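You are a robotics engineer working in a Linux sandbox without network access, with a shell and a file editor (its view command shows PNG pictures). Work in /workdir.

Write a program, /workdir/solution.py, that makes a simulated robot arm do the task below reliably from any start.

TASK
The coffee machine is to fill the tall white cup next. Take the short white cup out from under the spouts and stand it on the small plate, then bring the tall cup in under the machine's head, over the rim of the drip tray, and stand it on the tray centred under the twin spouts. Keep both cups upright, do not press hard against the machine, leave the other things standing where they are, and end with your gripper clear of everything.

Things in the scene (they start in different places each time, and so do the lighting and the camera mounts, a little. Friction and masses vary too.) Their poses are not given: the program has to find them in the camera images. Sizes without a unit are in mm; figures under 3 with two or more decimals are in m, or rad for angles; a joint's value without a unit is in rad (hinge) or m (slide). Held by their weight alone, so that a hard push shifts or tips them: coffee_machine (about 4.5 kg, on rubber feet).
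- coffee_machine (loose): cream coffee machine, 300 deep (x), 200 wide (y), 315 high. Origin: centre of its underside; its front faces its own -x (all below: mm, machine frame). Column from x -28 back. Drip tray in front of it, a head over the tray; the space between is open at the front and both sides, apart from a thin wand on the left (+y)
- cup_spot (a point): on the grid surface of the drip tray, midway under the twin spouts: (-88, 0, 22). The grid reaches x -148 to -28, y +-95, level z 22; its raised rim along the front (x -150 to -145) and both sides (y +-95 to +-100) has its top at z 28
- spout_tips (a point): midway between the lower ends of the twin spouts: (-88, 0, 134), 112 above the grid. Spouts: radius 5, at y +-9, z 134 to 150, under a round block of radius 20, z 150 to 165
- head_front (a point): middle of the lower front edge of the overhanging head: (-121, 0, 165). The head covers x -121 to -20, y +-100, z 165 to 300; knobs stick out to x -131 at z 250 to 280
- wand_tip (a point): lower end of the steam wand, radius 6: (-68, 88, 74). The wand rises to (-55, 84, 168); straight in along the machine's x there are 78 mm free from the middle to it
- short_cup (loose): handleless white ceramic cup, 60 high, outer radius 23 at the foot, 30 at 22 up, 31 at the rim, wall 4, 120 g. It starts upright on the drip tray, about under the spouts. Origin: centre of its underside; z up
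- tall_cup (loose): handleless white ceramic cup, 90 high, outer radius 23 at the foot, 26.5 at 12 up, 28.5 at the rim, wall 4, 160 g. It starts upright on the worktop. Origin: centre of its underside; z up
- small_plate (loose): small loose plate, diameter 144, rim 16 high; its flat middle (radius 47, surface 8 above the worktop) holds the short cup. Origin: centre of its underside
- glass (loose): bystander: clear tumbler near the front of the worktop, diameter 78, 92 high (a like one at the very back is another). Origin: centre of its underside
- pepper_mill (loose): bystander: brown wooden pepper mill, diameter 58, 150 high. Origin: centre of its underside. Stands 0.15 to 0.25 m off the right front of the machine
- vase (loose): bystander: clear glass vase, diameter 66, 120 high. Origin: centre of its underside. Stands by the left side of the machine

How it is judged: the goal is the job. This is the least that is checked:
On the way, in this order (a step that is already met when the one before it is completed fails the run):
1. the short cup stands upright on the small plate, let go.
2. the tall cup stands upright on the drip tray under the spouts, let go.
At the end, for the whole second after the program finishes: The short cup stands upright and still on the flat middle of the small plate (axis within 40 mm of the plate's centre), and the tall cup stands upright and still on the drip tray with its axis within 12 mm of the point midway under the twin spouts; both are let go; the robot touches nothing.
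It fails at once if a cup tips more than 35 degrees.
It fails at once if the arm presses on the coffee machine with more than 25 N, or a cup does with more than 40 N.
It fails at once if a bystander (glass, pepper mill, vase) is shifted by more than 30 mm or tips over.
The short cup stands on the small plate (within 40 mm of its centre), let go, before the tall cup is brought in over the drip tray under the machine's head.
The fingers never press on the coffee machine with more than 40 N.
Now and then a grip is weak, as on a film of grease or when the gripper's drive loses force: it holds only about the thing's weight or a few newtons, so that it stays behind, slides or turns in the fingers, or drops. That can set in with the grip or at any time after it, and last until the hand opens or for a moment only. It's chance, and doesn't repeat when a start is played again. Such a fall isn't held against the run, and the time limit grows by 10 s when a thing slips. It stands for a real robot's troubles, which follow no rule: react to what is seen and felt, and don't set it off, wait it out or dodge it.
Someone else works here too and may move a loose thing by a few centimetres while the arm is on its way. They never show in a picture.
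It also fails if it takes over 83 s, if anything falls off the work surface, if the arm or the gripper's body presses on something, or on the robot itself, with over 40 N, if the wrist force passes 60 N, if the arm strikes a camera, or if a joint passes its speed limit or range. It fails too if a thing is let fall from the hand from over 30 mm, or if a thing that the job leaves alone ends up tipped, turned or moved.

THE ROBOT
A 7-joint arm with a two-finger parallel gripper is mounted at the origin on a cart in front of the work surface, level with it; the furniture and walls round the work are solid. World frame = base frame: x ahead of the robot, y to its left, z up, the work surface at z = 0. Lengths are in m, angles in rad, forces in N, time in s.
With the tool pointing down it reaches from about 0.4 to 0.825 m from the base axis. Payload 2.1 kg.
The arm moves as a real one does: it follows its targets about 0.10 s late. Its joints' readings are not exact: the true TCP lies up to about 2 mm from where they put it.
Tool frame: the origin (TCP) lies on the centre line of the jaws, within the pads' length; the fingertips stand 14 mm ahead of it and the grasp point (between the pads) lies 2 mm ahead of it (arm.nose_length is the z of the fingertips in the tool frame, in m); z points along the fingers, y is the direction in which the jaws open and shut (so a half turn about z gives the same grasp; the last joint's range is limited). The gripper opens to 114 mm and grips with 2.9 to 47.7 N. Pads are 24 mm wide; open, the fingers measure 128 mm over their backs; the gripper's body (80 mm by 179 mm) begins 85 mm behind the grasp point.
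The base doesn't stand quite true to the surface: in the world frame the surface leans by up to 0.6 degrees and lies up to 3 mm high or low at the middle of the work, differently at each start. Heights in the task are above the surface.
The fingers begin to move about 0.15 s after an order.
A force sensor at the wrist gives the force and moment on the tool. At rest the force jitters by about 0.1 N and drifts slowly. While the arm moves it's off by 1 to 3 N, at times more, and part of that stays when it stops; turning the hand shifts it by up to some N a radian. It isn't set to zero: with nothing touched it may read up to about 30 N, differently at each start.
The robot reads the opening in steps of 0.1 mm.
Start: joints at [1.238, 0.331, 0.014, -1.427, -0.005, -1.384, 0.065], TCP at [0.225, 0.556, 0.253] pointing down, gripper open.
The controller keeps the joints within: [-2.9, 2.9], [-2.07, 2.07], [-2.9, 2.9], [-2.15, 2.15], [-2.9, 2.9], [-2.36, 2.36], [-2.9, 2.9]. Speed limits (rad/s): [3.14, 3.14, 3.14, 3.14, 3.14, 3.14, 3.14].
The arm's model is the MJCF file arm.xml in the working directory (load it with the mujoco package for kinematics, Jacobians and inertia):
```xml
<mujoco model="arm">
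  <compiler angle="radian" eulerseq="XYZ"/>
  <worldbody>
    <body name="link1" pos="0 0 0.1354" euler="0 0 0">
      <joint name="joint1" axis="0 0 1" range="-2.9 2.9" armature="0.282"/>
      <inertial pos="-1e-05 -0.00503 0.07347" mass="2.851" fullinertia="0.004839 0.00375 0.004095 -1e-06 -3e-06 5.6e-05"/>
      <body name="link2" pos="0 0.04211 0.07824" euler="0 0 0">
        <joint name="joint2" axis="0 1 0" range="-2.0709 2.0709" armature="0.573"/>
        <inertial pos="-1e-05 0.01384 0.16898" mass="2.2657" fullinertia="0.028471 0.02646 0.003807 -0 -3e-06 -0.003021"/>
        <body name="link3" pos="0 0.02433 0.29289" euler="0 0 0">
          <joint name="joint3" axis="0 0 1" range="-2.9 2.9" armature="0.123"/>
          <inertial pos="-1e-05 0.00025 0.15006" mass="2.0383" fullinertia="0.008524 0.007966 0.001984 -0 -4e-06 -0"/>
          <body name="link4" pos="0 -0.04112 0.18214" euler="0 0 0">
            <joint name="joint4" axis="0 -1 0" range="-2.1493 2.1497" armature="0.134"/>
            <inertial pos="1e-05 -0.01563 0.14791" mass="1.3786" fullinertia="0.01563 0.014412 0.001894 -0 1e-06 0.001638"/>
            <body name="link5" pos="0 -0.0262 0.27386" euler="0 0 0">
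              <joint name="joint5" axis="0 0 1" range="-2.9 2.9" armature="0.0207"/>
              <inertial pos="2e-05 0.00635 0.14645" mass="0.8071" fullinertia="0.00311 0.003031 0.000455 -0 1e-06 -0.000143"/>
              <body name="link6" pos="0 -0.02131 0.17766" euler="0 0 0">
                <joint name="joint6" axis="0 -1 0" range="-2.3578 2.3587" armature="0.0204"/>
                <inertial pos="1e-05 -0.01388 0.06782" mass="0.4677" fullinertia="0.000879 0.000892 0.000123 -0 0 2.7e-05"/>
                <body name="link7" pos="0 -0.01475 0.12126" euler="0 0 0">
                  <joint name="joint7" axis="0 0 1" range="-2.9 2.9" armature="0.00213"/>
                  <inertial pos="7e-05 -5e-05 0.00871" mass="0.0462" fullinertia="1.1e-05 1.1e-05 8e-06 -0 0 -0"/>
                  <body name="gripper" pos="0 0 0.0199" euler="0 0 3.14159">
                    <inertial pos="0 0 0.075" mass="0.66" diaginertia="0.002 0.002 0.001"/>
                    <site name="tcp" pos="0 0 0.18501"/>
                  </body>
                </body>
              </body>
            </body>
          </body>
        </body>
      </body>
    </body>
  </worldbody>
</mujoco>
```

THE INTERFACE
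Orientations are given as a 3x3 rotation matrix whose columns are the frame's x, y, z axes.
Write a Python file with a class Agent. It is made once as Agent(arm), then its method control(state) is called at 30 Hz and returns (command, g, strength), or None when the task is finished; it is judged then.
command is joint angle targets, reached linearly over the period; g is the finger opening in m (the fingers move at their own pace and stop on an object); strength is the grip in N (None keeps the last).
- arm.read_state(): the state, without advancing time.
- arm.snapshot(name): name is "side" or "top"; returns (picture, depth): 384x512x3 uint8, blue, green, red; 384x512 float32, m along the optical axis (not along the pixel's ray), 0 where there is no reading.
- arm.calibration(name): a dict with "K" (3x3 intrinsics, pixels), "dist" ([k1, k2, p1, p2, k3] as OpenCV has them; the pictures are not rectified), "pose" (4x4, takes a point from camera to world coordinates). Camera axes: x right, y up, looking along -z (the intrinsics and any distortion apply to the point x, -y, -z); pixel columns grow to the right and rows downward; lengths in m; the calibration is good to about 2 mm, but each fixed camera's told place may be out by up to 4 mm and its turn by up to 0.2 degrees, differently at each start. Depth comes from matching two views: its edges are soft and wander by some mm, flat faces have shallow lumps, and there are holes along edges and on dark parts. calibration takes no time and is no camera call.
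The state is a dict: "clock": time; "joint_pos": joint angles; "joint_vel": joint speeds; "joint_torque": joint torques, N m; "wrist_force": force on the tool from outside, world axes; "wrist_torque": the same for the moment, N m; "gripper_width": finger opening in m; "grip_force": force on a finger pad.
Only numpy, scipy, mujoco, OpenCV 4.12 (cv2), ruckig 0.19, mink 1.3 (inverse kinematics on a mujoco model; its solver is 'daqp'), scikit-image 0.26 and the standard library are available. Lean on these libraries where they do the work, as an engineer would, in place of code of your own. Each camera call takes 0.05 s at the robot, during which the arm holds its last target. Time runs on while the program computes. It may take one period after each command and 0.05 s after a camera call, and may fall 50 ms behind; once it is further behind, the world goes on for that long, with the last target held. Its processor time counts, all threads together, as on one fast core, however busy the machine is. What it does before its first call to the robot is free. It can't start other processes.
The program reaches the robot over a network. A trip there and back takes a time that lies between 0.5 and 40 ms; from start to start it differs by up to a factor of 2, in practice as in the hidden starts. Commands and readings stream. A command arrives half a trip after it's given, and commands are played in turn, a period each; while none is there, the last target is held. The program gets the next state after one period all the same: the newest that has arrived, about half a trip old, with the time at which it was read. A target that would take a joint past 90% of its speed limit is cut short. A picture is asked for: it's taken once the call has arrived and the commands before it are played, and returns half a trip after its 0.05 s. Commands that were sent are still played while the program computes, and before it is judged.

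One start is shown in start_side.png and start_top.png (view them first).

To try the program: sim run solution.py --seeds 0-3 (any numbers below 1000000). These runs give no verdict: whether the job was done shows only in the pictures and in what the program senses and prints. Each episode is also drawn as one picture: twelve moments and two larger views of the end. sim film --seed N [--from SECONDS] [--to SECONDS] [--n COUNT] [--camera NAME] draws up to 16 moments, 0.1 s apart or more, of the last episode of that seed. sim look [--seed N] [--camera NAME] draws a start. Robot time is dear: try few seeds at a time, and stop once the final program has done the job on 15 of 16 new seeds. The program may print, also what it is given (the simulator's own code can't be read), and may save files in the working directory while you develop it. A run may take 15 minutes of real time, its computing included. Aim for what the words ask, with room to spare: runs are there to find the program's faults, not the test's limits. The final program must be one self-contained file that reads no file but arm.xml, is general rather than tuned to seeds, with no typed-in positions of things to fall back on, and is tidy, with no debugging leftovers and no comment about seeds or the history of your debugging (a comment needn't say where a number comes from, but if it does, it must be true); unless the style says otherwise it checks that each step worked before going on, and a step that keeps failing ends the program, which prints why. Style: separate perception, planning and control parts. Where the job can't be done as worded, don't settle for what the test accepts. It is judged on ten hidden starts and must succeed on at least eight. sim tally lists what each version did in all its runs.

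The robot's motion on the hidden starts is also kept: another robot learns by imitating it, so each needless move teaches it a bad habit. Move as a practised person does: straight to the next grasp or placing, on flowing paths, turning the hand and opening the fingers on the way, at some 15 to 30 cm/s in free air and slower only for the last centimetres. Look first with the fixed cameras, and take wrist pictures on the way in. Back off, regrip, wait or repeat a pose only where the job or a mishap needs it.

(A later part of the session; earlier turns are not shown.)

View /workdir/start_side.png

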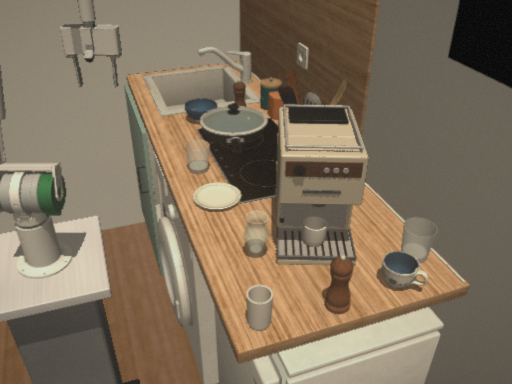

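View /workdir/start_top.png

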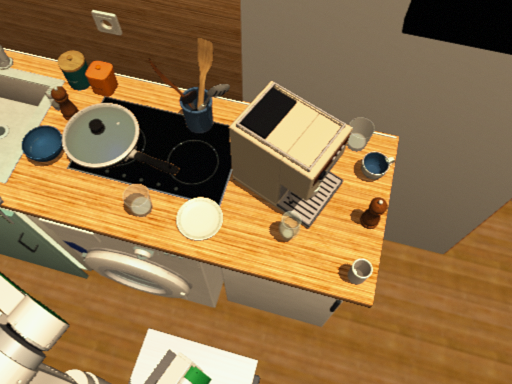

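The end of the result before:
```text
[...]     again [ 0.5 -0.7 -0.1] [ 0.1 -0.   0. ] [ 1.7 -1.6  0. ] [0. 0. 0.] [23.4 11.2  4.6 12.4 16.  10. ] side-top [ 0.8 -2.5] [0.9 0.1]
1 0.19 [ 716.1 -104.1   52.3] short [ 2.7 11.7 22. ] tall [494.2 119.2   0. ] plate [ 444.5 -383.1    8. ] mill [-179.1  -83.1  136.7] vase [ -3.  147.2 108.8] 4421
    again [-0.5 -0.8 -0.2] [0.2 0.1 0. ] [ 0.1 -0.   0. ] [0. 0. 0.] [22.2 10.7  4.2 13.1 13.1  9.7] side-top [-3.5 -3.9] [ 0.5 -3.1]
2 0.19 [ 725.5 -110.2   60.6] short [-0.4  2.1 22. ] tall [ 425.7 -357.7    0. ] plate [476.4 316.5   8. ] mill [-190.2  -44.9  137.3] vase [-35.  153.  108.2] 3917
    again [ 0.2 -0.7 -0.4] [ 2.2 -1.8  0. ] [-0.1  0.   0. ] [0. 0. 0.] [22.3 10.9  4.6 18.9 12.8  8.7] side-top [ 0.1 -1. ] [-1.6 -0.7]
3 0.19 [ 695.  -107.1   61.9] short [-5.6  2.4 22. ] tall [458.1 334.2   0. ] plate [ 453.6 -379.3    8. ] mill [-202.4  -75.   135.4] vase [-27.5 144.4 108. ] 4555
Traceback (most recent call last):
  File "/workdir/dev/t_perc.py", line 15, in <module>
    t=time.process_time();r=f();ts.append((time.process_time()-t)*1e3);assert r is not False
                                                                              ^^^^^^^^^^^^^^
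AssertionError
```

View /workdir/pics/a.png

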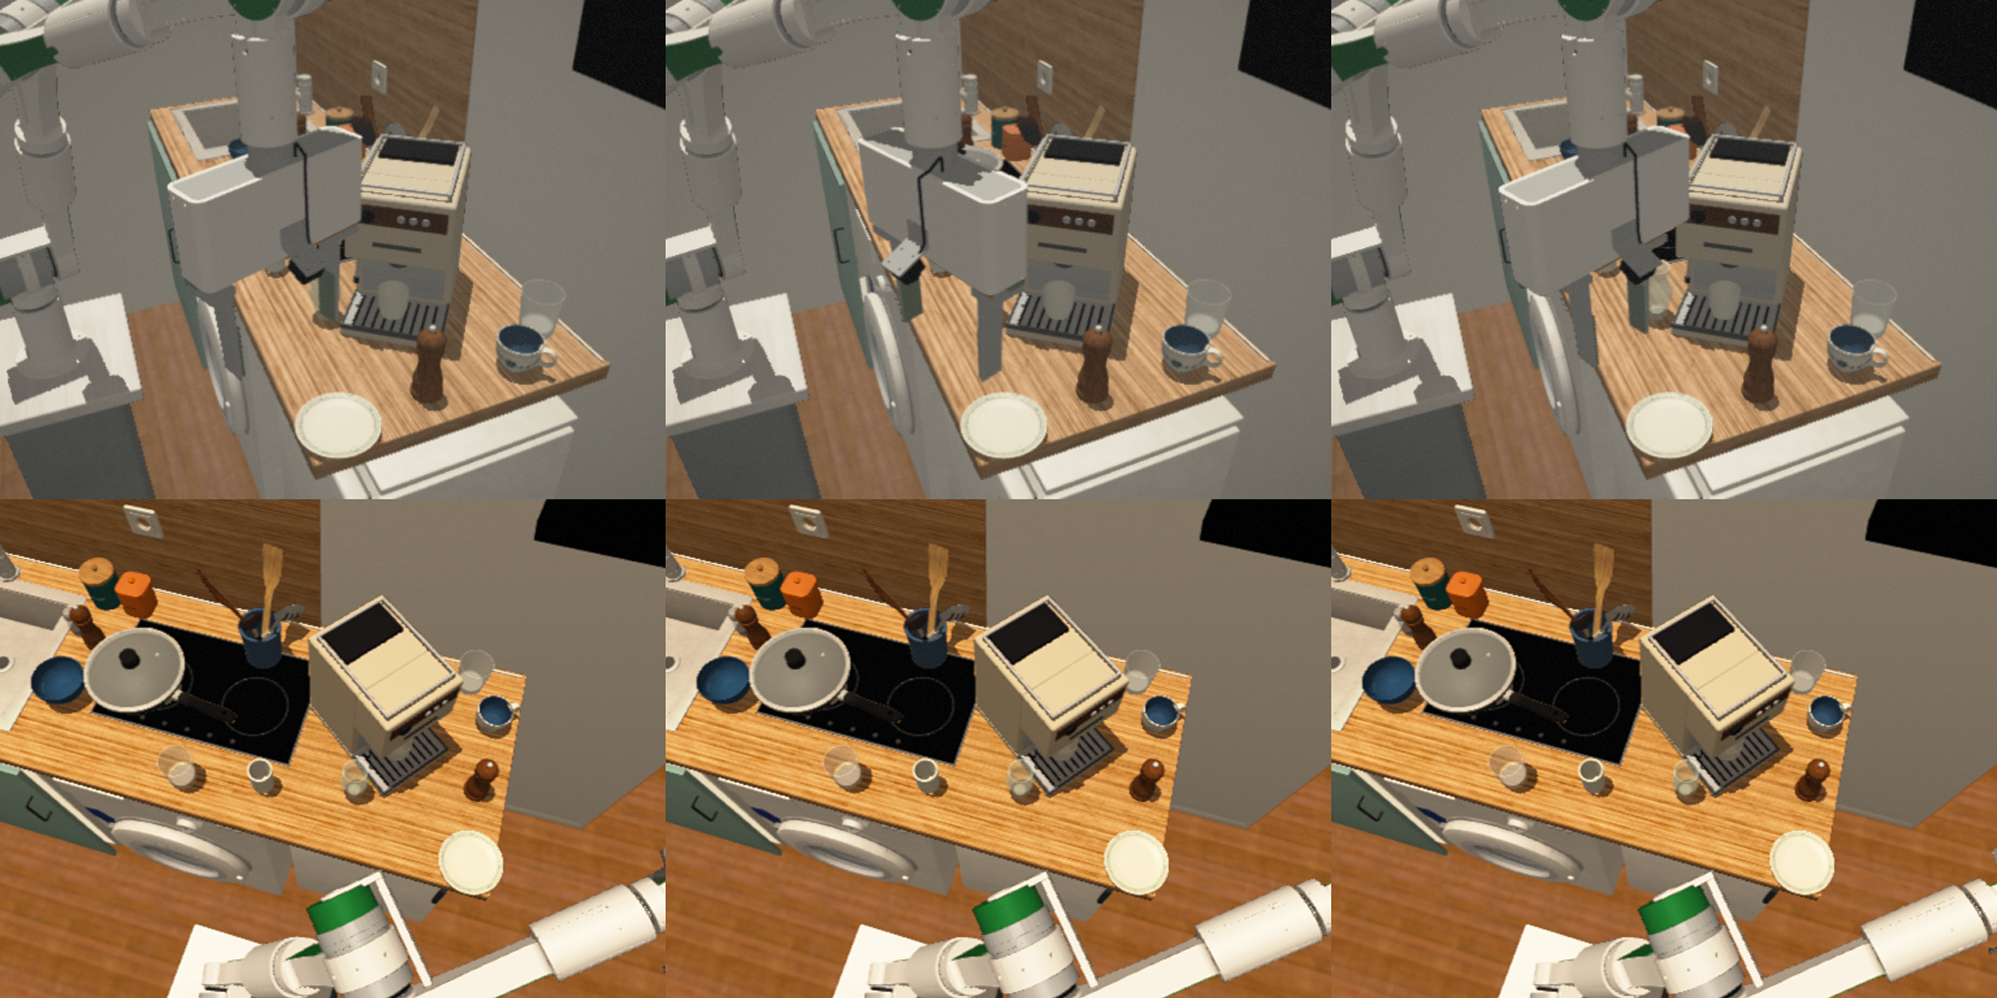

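```bash
cd /workdir; python - <<'E'
s=open('src/b_perc.py').read()
a=s.index('def fit_cup');b=s.index('class Scene')
s=s[:a]+'''def fit_cup(points, cup, foot, free_radius=False):
    """Refine the place of an upright cup. Returns its foot, its excess radius and the residuals."""

    def residuals(change):
        local = points - foot - [change[0], change[1], 0]
        if free_radius:
            local[:, :2] *= 1 - change[2] / np.maximum(np.hypot(local[:, :1], local[:, 1:2]), 0.01)
        return cup.wall_distance(local)

    result = least_squares(residuals, np.zeros(2 + free_radius), loss="soft_l1", f_scale=2 * MM,
                           x_scale=5 * MM, ftol=1e-3, max_nfev=12)
    return foot + [*result.x[:2], 0], result.x[2] if free_radius else 0.0, result.fun


'''+s[b:]
s=s.replace('''        if abs(fit_cup(points, cup, foot, free=(0, 1, 3))[0][3]) > 5 * MM:
            return None
        values, residuals = fit_cup(points, cup, foot)
        return values[:3] if''','''        if abs(fit_cup(points, cup, foot, free_radius=True)[1]) > 5 * MM:
            return None
        foot, _, residuals = fit_cup(points, cup, foot)
        return foot if''')
s=s.replace('values, residuals = fit_cup(points, cup, foot, free=(0, 1))','foot, _, residuals = fit_cup(points, cup, foot)').replace('np.r_[values[:2], rim','np.r_[foot[:2], rim')
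open('src/b_perc.py','w').write(s)
E
cat > dev/t_cup.py <<'E'
import sys,time,os;sys.path.insert(0,'/workdir/dev');os.chdir('/workdir')
from common import load
exec(open('src/a_model.py').read()+open('src/b_perc.py').read())
np.set_printoptions(precision=1,suppress=True,linewidth=200)
o=Scene.check_cup
def chk(s,points,cup,foot):
    foot[2]=s.support(foot);l=points-foot;p=points[(np.hypot(*l[:,:2].T)<cup.radii[-1]+.014)&(l[:,2]>.014)]
    r=o(s,points,cup,foot)
    if len(p)>5: print('  ',cup.name,foot*1e3,len(p),'h %.1f dr %.1f inl %.2f'%((np.percentile(p[:,2],98)-foot[2]-cup.height)*1e3,fit_cup(p,cup,foot,True)[1]*1e3,np.mean(abs(fit_cup(p,cup,foot)[2])<.005)),r is not None)
    if V: return None
    return r
Scene.check_cup=chk
rob=Robot()
for i in range(12):
    V=False;print(i)
    d=load(i);sc=Scene({n:d[n+'_cal'] for n in('side','top')});sp=rob.spheres(d['state']['joint_pos'],.114)
    sc.survey({n:d[n][0] for n in('side','top')},sp)
    [sc.see(n,d[n][1],sp) for n in('side','top')];V=i in(3,7)
    sc.find_cup(SHORT,True);sc.find_cup(TALL,True)
E
python dev/t_cup.py
```

```text
0
   short cup [ 657.5 -178.7   22. ] 490 h -4.1 dr -0.2 inl 0.92 True
   tall cup [493.5 121.3   0. ] 573 h -10.5 dr -1.3 inl 0.96 True
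   short cup [ 657.5 -178.7   22. ] 483 h -3.6 dr 0.1 inl 0.92 True
   tall cup [497.5 117.3   0. ] 692 h -9.3 dr -0.5 inl 0.92 True
1
   short cup [ 656.  -164.6   22. ] 550 h -5.9 dr 0.5 inl 0.89 True
   tall cup [492.  119.4   0. ] 581 h -6.2 dr -2.0 inl 0.95 True
   short cup [ 656.  -164.6   22. ] 570 h -5.0 dr -0.1 inl 0.86 True
   tall cup [496.  119.4   0. ] 592 h -7.3 dr -1.4 inl 0.94 True
2
   short cup [ 681.9 -186.    22. ] 449 h -6.2 dr 0.6 inl 0.95 True
   tall cup [ 425.9 -358.     0. ] 887 h -4.6 dr -1.1 inl 0.99 True
   short cup [ 681.9 -186.    22. ] 511 h -7.0 dr 0.4 inl 0.86 True
   tall cup [ 425.9 -358.     0. ] 979 h -4.9 dr -0.8 inl 0.98 True
3
   short cup [ 650.1 -189.8   22. ] 536 h -8.5 dr -0.4 inl 0.89 True
   tall cup [ 646.1 -189.8   22. ] 523 h -38.5 dr 1.8 inl 0.89 False
   tall cup [458.1 334.2   0. ] 497 h -10.3 dr -2.2 inl 0.89 True
   short cup [ 650.1 -189.8   22. ] 514 h -7.6 dr -0.3 inl 0.92 True
   short cup [474.1 122.2   0. ] 895 h 21.6 dr 5.1 inl 0.48 False
   short cup [ 802.1 -381.8    0. ] 493 h -3.7 dr 8.2 inl 0.74 False
   short cup [618.1 714.2   0. ] 426 h -10.4 dr 12.3 inl 0.58 False
   short cup [662.1 390.2   0. ] 641 h 16.7 dr -4.7 inl 0.26 False
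   short cup [582.1 714.2   0. ] 295 h -8.7 dr 10.1 inl 0.60 False
   short cup [630.1 682.2   0. ] 261 h -11.7 dr 8.3 inl 0.63 False
   short cup [ 814.1 -309.8    0. ] 202 h -6.8 dr 2089.0 inl 0.82 False
   tall cup [ 650.1 -189.8   22. ] 512 h -37.6 dr 2.3 inl 0.91 False
   tall cup [454.1 334.2   0. ] 509 h -12.9 dr -2.4 inl 0.89 False
   tall cup [ 806.1 -385.8    0. ] 431 h -33.6 dr 9.3 inl 0.74 False
   tall cup [466.1 114.2   0. ] 651 h -8.2 dr 7.5 inl 0.72 False
   tall cup [594.1 478.2   0. ] 809 h -4.3 dr 3.1 inl 0.50 False
   tall cup [622.1 714.2   0. ] 399 h -40.4 dr 13.0 inl 0.57 False
   tall cup [654.1 414.2   0. ] 910 h -7.5 dr 2.6 inl 0.49 False
   tall cup [630.1 438.2   0. ] 982 h -2.9 dr 2.9 inl 0.49 False
4
   short cup [ 676.3 -193.3   22. ] 440 h -6.3 dr -0.3 inl 0.88 True
   tall cup [476.3 334.7   0. ] 541 h -9.3 dr -2.6 inl 0.91 True
   short cup [ 676.3 -193.3   22. ] 519 h -6.8 dr -0.2 inl 0.87 True
   tall cup [476.3 330.7   0. ] 534 h -8.9 dr -1.7 inl 0.93 True
5
   short cup [ 644.9 -198.1   22. ] 567 h -5.1 dr -0.1 inl 0.91 True
   tall cup [ 644.9 -198.1   22. ] 562 h -35.1 dr 2.8 inl 0.90 False
   tall cup [504.9 321.9   0. ] 491 h -5.4 dr -1.8 inl 0.92 True
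   short cup [ 644.9 -198.1   22. ] 560 h -5.0 dr -0.7 inl 0.90 True
   tall cup [500.9 321.9   0. ] 515 h -6.9 dr -0.9 inl 0.95 True
6
   short cup [ 675.2 -195.2   22. ] 389 h -6.4 dr -1.2 inl 0.97 True
   tall cup [ 423.2 -387.2    0. ] 983 h -3.0 dr -0.2 inl 0.99 True
   short cup [ 675.2 -195.2   22. ] 481 h -7.5 dr -0.4 inl 0.94 True
   tall cup [ 423.2 -387.2    0. ] 975 h -2.2 dr -0.7 inl 0.99 True
7
   short cup [ 644.2 -185.5   22. ] 545 h -4.6 dr -0.5 inl 0.90 True
   tall cup [ 644.2 -189.5   22. ] 533 h -34.5 dr 1.7 inl 0.92 False
   tall cup [460.2 318.5   0. ] 500 h -8.5 dr -1.7 inl 0.89 True
   short cup [ 644.2 -185.5   22. ] 544 h -3.4 dr -1.2 inl 0.90 True
   short cup [ 448.2 -385.5    0. ] 1504 h 22.7 dr 5.7 inl 0.46 False
   short cup [ 804.2 -381.5    0. ] 477 h -5.1 dr 7.9 inl 0.83 False
   short cup [624.2 706.5   0. ] 384 h -9.4 dr 8.4 inl 0.58 False
   short cup [ 820.2 -305.5    0. ] 192 h -7.8 dr 1297.4 inl 0.78 False
   short cup [ 664.2 -145.5   22. ] 221 h -2.6 dr -3.3 inl 0.63 False
   short cup [ 804.2 -429.5    0. ] 295 h -5.7 dr 871.9 inl 0.65 False
   short cup [636.2 398.5   0. ] 672 h 16.2 dr 0.1 inl 0.25 False
   tall cup [ 644.2 -189.5   22. ] 532 h -33.4 dr 1.6 inl 0.92 False
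   tall cup [460.2 318.5   0. ] 514 h -7.6 dr -2.2 inl 0.91 True
   tall cup [ 800.2 -381.5    0. ] 467 h -35.1 dr 11.5 inl 0.75 False
   tall cup [ 440.2 -393.5    0. ] 961 h -6.3 dr 7.4 inl 0.79 False
   tall cup [628.2 706.5   0. ] 373 h -39.3 dr 6.4 inl 0.57 False
   tall cup [616.2 442.5   0. ] 981 h -6.1 dr 2.5 inl 0.50 False
   tall cup [716.2 430.5   0. ] 793 h -3.2 dr 1.8 inl 0.49 False
   tall cup [ 800.2 -353.5    0. ] 355 h -35.8 dr 9.8 inl 0.56 False
8
   short cup [ 655.8 -179.1   22. ] 519 h -6.0 dr -0.3 inl 0.89 True
   tall cup [ 655.8 -183.1   22. ] 503 h -36.1 dr 2.1 inl 0.90 False
   tall cup [479.8 328.9   0. ] 481 h -7.6 dr -2.9 inl 0.92 True
   short cup [ 655.8 -179.1   22. ] 528 h -5.7 dr -0.3 inl 0.92 True
   tall cup [ 655.8 -179.1   22. ] 522 h -35.7 dr 2.6 inl 0.91 False
   tall cup [483.8 324.9   0. ] 492 h -8.4 dr -1.9 inl 0.93 True
9
   short cup [ 682.7 -174.2   22. ] 464 h -6.2 dr -0.9 inl 0.88 True
   tall cup [474.7 337.8   0. ] 457 h -6.1 dr -1.6 inl 0.95 True
   short cup [ 678.7 -174.2   22. ] 464 h -4.7 dr -0.1 inl 0.89 True
   tall cup [474.7 337.8   0. ] 501 h -3.7 dr -1.8 inl 0.93 True
10
   short cup [ 676.7 -180.3   22. ] 521 h -5.4 dr -0.7 inl 0.91 True
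   tall cup [ 676.7 -180.3   22. ] 519 h -35.4 dr 2.1 inl 0.91 False
   tall cup [468.7 339.7   0. ] 475 h -8.5 dr -3.4 inl 0.85 True
   short cup [ 676.7 -180.3   22. ] 600 h -3.8 dr -0.4 inl 0.89 True
   tall cup [ 676.7 -180.3   22. ] 598 h -33.8 dr 2.7 inl 0.86 False
   tall cup [468.7 339.7   0. ] 496 h -9.7 dr -1.7 inl 0.90 True
11
   short cup [ 684.1 -185.2   22. ] 513 h -4.2 dr 0.1 inl 0.91 True
   tall cup [468.1 134.8   0. ] 594 h -9.1 dr -1.1 inl 0.94 True
   short cup [ 684.1 -185.2   22. ] 534 h -4.4 dr -1.0 inl 0.91 True
   tall cup [468.1 134.8   0. ] 570 h -7.8 dr -1.4 inl 0.97 True
```

```bash
cd /workdir; python - <<'E'
s=open('src/b_perc.py').read()
s=s.replace('''        if len(points) < 60 or abs(np.percentile(points[:, 2], 98) - foot[2] - cup.height) > 0.012:
''','''        if len(points) < 60 or abs(rim_height(points) - foot[2] - cup.height) > 0.013:
''').replace("if abs(fit_cup(points, cup, foot, free_radius=True)[1]) > 5 * MM:","if not -6 * MM < fit_cup(points, cup, foot, free_radius=True)[1] < 4 * MM:").replace("> 0.65 else None","> 0.7 else None")
s=s.replace('''def fit_cup(''','''def rim_height(points):
    """Height of a cup's rim; the soft depth shaves about 6 mm off it."""
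    return np.percentile(points[:, 2], 98) + 6 * MM


def fit_cup(''')
s=s.replace("rim = np.percentile(points[np.abs(residuals) < 5 * MM, 2], 97)","rim = rim_height(points[np.abs(residuals) < 5 * MM])")
open('src/b_perc.py','w').write(s)
E
OMP_NUM_THREADS=1 python dev/t_perc.py
```

View /workdir/pics/a.png

```text
0 0.14 [ 694.7 -104.2   59.7] short [ 5.5 -3.7 22. ] tall [493.8 119.4   0. ] plate [ 423.  -371.2    8. ] mill [-210.   -65.6  135.1] vase [-31.1 147.  108.4] 4605
    again [ 0.5 -0.7 -0.1] [-1.7 -0.2  0. ] [ 0.9 -1.   0. ] [0. 0. 0.] [15.4  7.9  3.2 13.4  9.4  7. ] side-top [ 0.7 -0.2] [1.  0.1]
1 0.13 [ 716.1 -104.1   52.3] short [ 2.8 12.  22. ] tall [494.2 119.2   0. ] plate [ 444.5 -383.1    8. ] mill [-179.1  -83.1  136.7] vase [ -3.  147.2 108.8] 4421
    again [-0.5 -0.8 -0.2] [-0.1  0.5  0. ] [0.7 0.3 0. ] [0. 0. 0.] [15.7  7.5  3.1 10.   9.7  6.7] side-top [-3.6 -2.9] [-0.  -1.7]
2 0.13 [ 725.5 -110.2   60.6] short [-0.4  2.  22. ] tall [ 425.8 -357.7    0. ] plate [476.4 316.5   8. ] mill [-190.2  -44.9  137.3] vase [-35.  153.  108.2] 3917
    again [ 0.2 -0.7 -0.4] [ 2.  -1.1  0. ] [-0.2  0.1  0. ] [0. 0. 0.] [14.9  7.6  3.1 12.4  8.8  6.2] side-top [ 0.4 -0.6] [-1.6 -0.7]
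3 0.13 [ 695.  -107.1   61.9] short [-4.5  2.7 22. ] tall [458.4 334.3   0. ] plate [ 453.6 -379.3    8. ] mill [-202.4  -75.   135.4] vase [-27.5 144.4 108. ] 4555
    again [-0.5  0.2 -0.4] [ 1.3 -1.3  0. ] [-3.7 -0.1  0. ] [0. 4. 0.] [16.4  7.5  3.9 12.   9.6  7.1] side-top [-3.6 -1.6] [ 4.5 -4.2]
4 0.14 [ 705.5 -112.2   68.7] short [ 3.7 -4.3 22. ] tall [477.5 333.2   0. ] plate [ 446.8 -383.8    8. ] mill [-190.9    5.9  134.6] vase [-41.  157.6 109.3] 4821
    again [-1.1 -0.1 -0.4] [-2.4  0.   0. ] [-2.7 -2.   0. ] [0. 0. 0.] [16.   7.8  3.3  9.6 11.1  6.8] side-top [nan nan] [ 4.2 -2.6]
5 0.14 [ 691.3 -119.9   54.9] short [-3.  -7.3 22. ] tall [502.4 323.6   0. ] plate [ 431.4 -382.6    8. ] mill [-167.  -104.   135.7] vase [-15.  155.8 107.7] 4520
    again [-0.3 -0.6 -0.1] [-0.3 -0.6  0. ] [-0.8 -0.2  0. ] [0. 0. 0.] [16.4  7.8  3.5 10.8 10.7  7.1] side-top [-3.5 -2.7] [-0.4  2.4]
6 0.15 [ 714.  -111.2   68.6] short [-5.1  3.3 22. ] tall [ 423.5 -388.2    0. ] plate [494.7 314.3   8. ] mill [-181.2  -20.6  136.9] vase [-44.5 155.8 107.6] 4406
    again [-0.5 -0.7 -1. ] [ 1.2 -0.2  0. ] [-0.4 -0.2  0. ] [0. 0. 0.] [16.1  7.6  3.1  9.4  9.   6.7] side-top [ -4.1 -10.5] [-0.4 -3.5]
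7 0.13 [ 693.  -109.4   54.8] short [-2.8 -5.2 22. ] tall [459.6 318.5   0. ] plate [480.7 136.    8. ] mill [-174.3  -83.4  135.1] vase [-17.3 156.4 107.7] 4721
    again [-1.  -0.5  0.2] [ 1.4 -0.2  0. ] [-0.1  0.9  0. ] [-4. -4.  0.] [14.7  7.4  3.1 11.7 10.1  7.8] side-top [-0.1  1.5] [ 1.5 -1.9]
8 0.14 [ 710.1 -112.9   56.1] short [ 1.9  7.3 22. ] tall [480.9 328.    0. ] plate [ 440.3 -370.6    8. ] mill [-190.4  -91.9  135.1] vase [-24.5 153.3 107.4] 4548
    again [ 0.2 -0.1  0.5] [0.4 0.6 0. ] [ 1.1 -1.3  0. ] [0. 0. 0.] [17.1  8.2  3.4 11.5 10.   7.5] side-top [-1.4  3.8] [3.1 1.4]
9 0.15 [723.8 -97.7  65. ] short [ 0.4  6.7 22. ] tall [474.1 338.5   0. ] plate [ 457.2 -355.7    8. ] mill [-218.2   -8.4  135.3] vase [-48.8 150.6 108.7] 4317
    again [ 0.3 -1.   0.1] [ 1.  -0.8  0. ] [ 0.2 -0.6  0. ] [-4.  0.  0.] [16.3  7.8  3.3 10.3  9.6  6.5] side-top [-0.5 -1.2] [2.3 2.3]
10 0.15 [ 725.5 -105.4   54.5] short [-0.2 -3.9 22. ] tall [468.3 340.3   0. ] plate [466.2 132.2   8. ] mill [-189.6  -57.3  136.3] vase [-20.7 151.  107.6] 4546
    again [ 0.1 -0.1 -0. ] [-0.1 -0.2  0. ] [ 1.7 -2.6  0. ] [0. 0. 0.] [17.2  7.9  3.2 10.7  9.   7.1] side-top [ 0.9 -0. ] [-1.3  5. ]
11 0.15 [ 715.1 -108.5   62.2] short [ 5.3 -9.9 22. ] tall [466.1 136.5   0. ] plate [476.6 322.3   8. ] mill [-224.5  -33.3  135.9] vase [-24.6 151.6 106.9] 4515
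    again [ 0.7 -0.3 -0.1] [-0.9 -0.9  0. ] [ 1.7 -0.   0. ] [ 0. -4.  0.] [16.   8.   3.  10.9 15.7  9.6] side-top [-4.1 -4. ] [-2.  -0.9]
```

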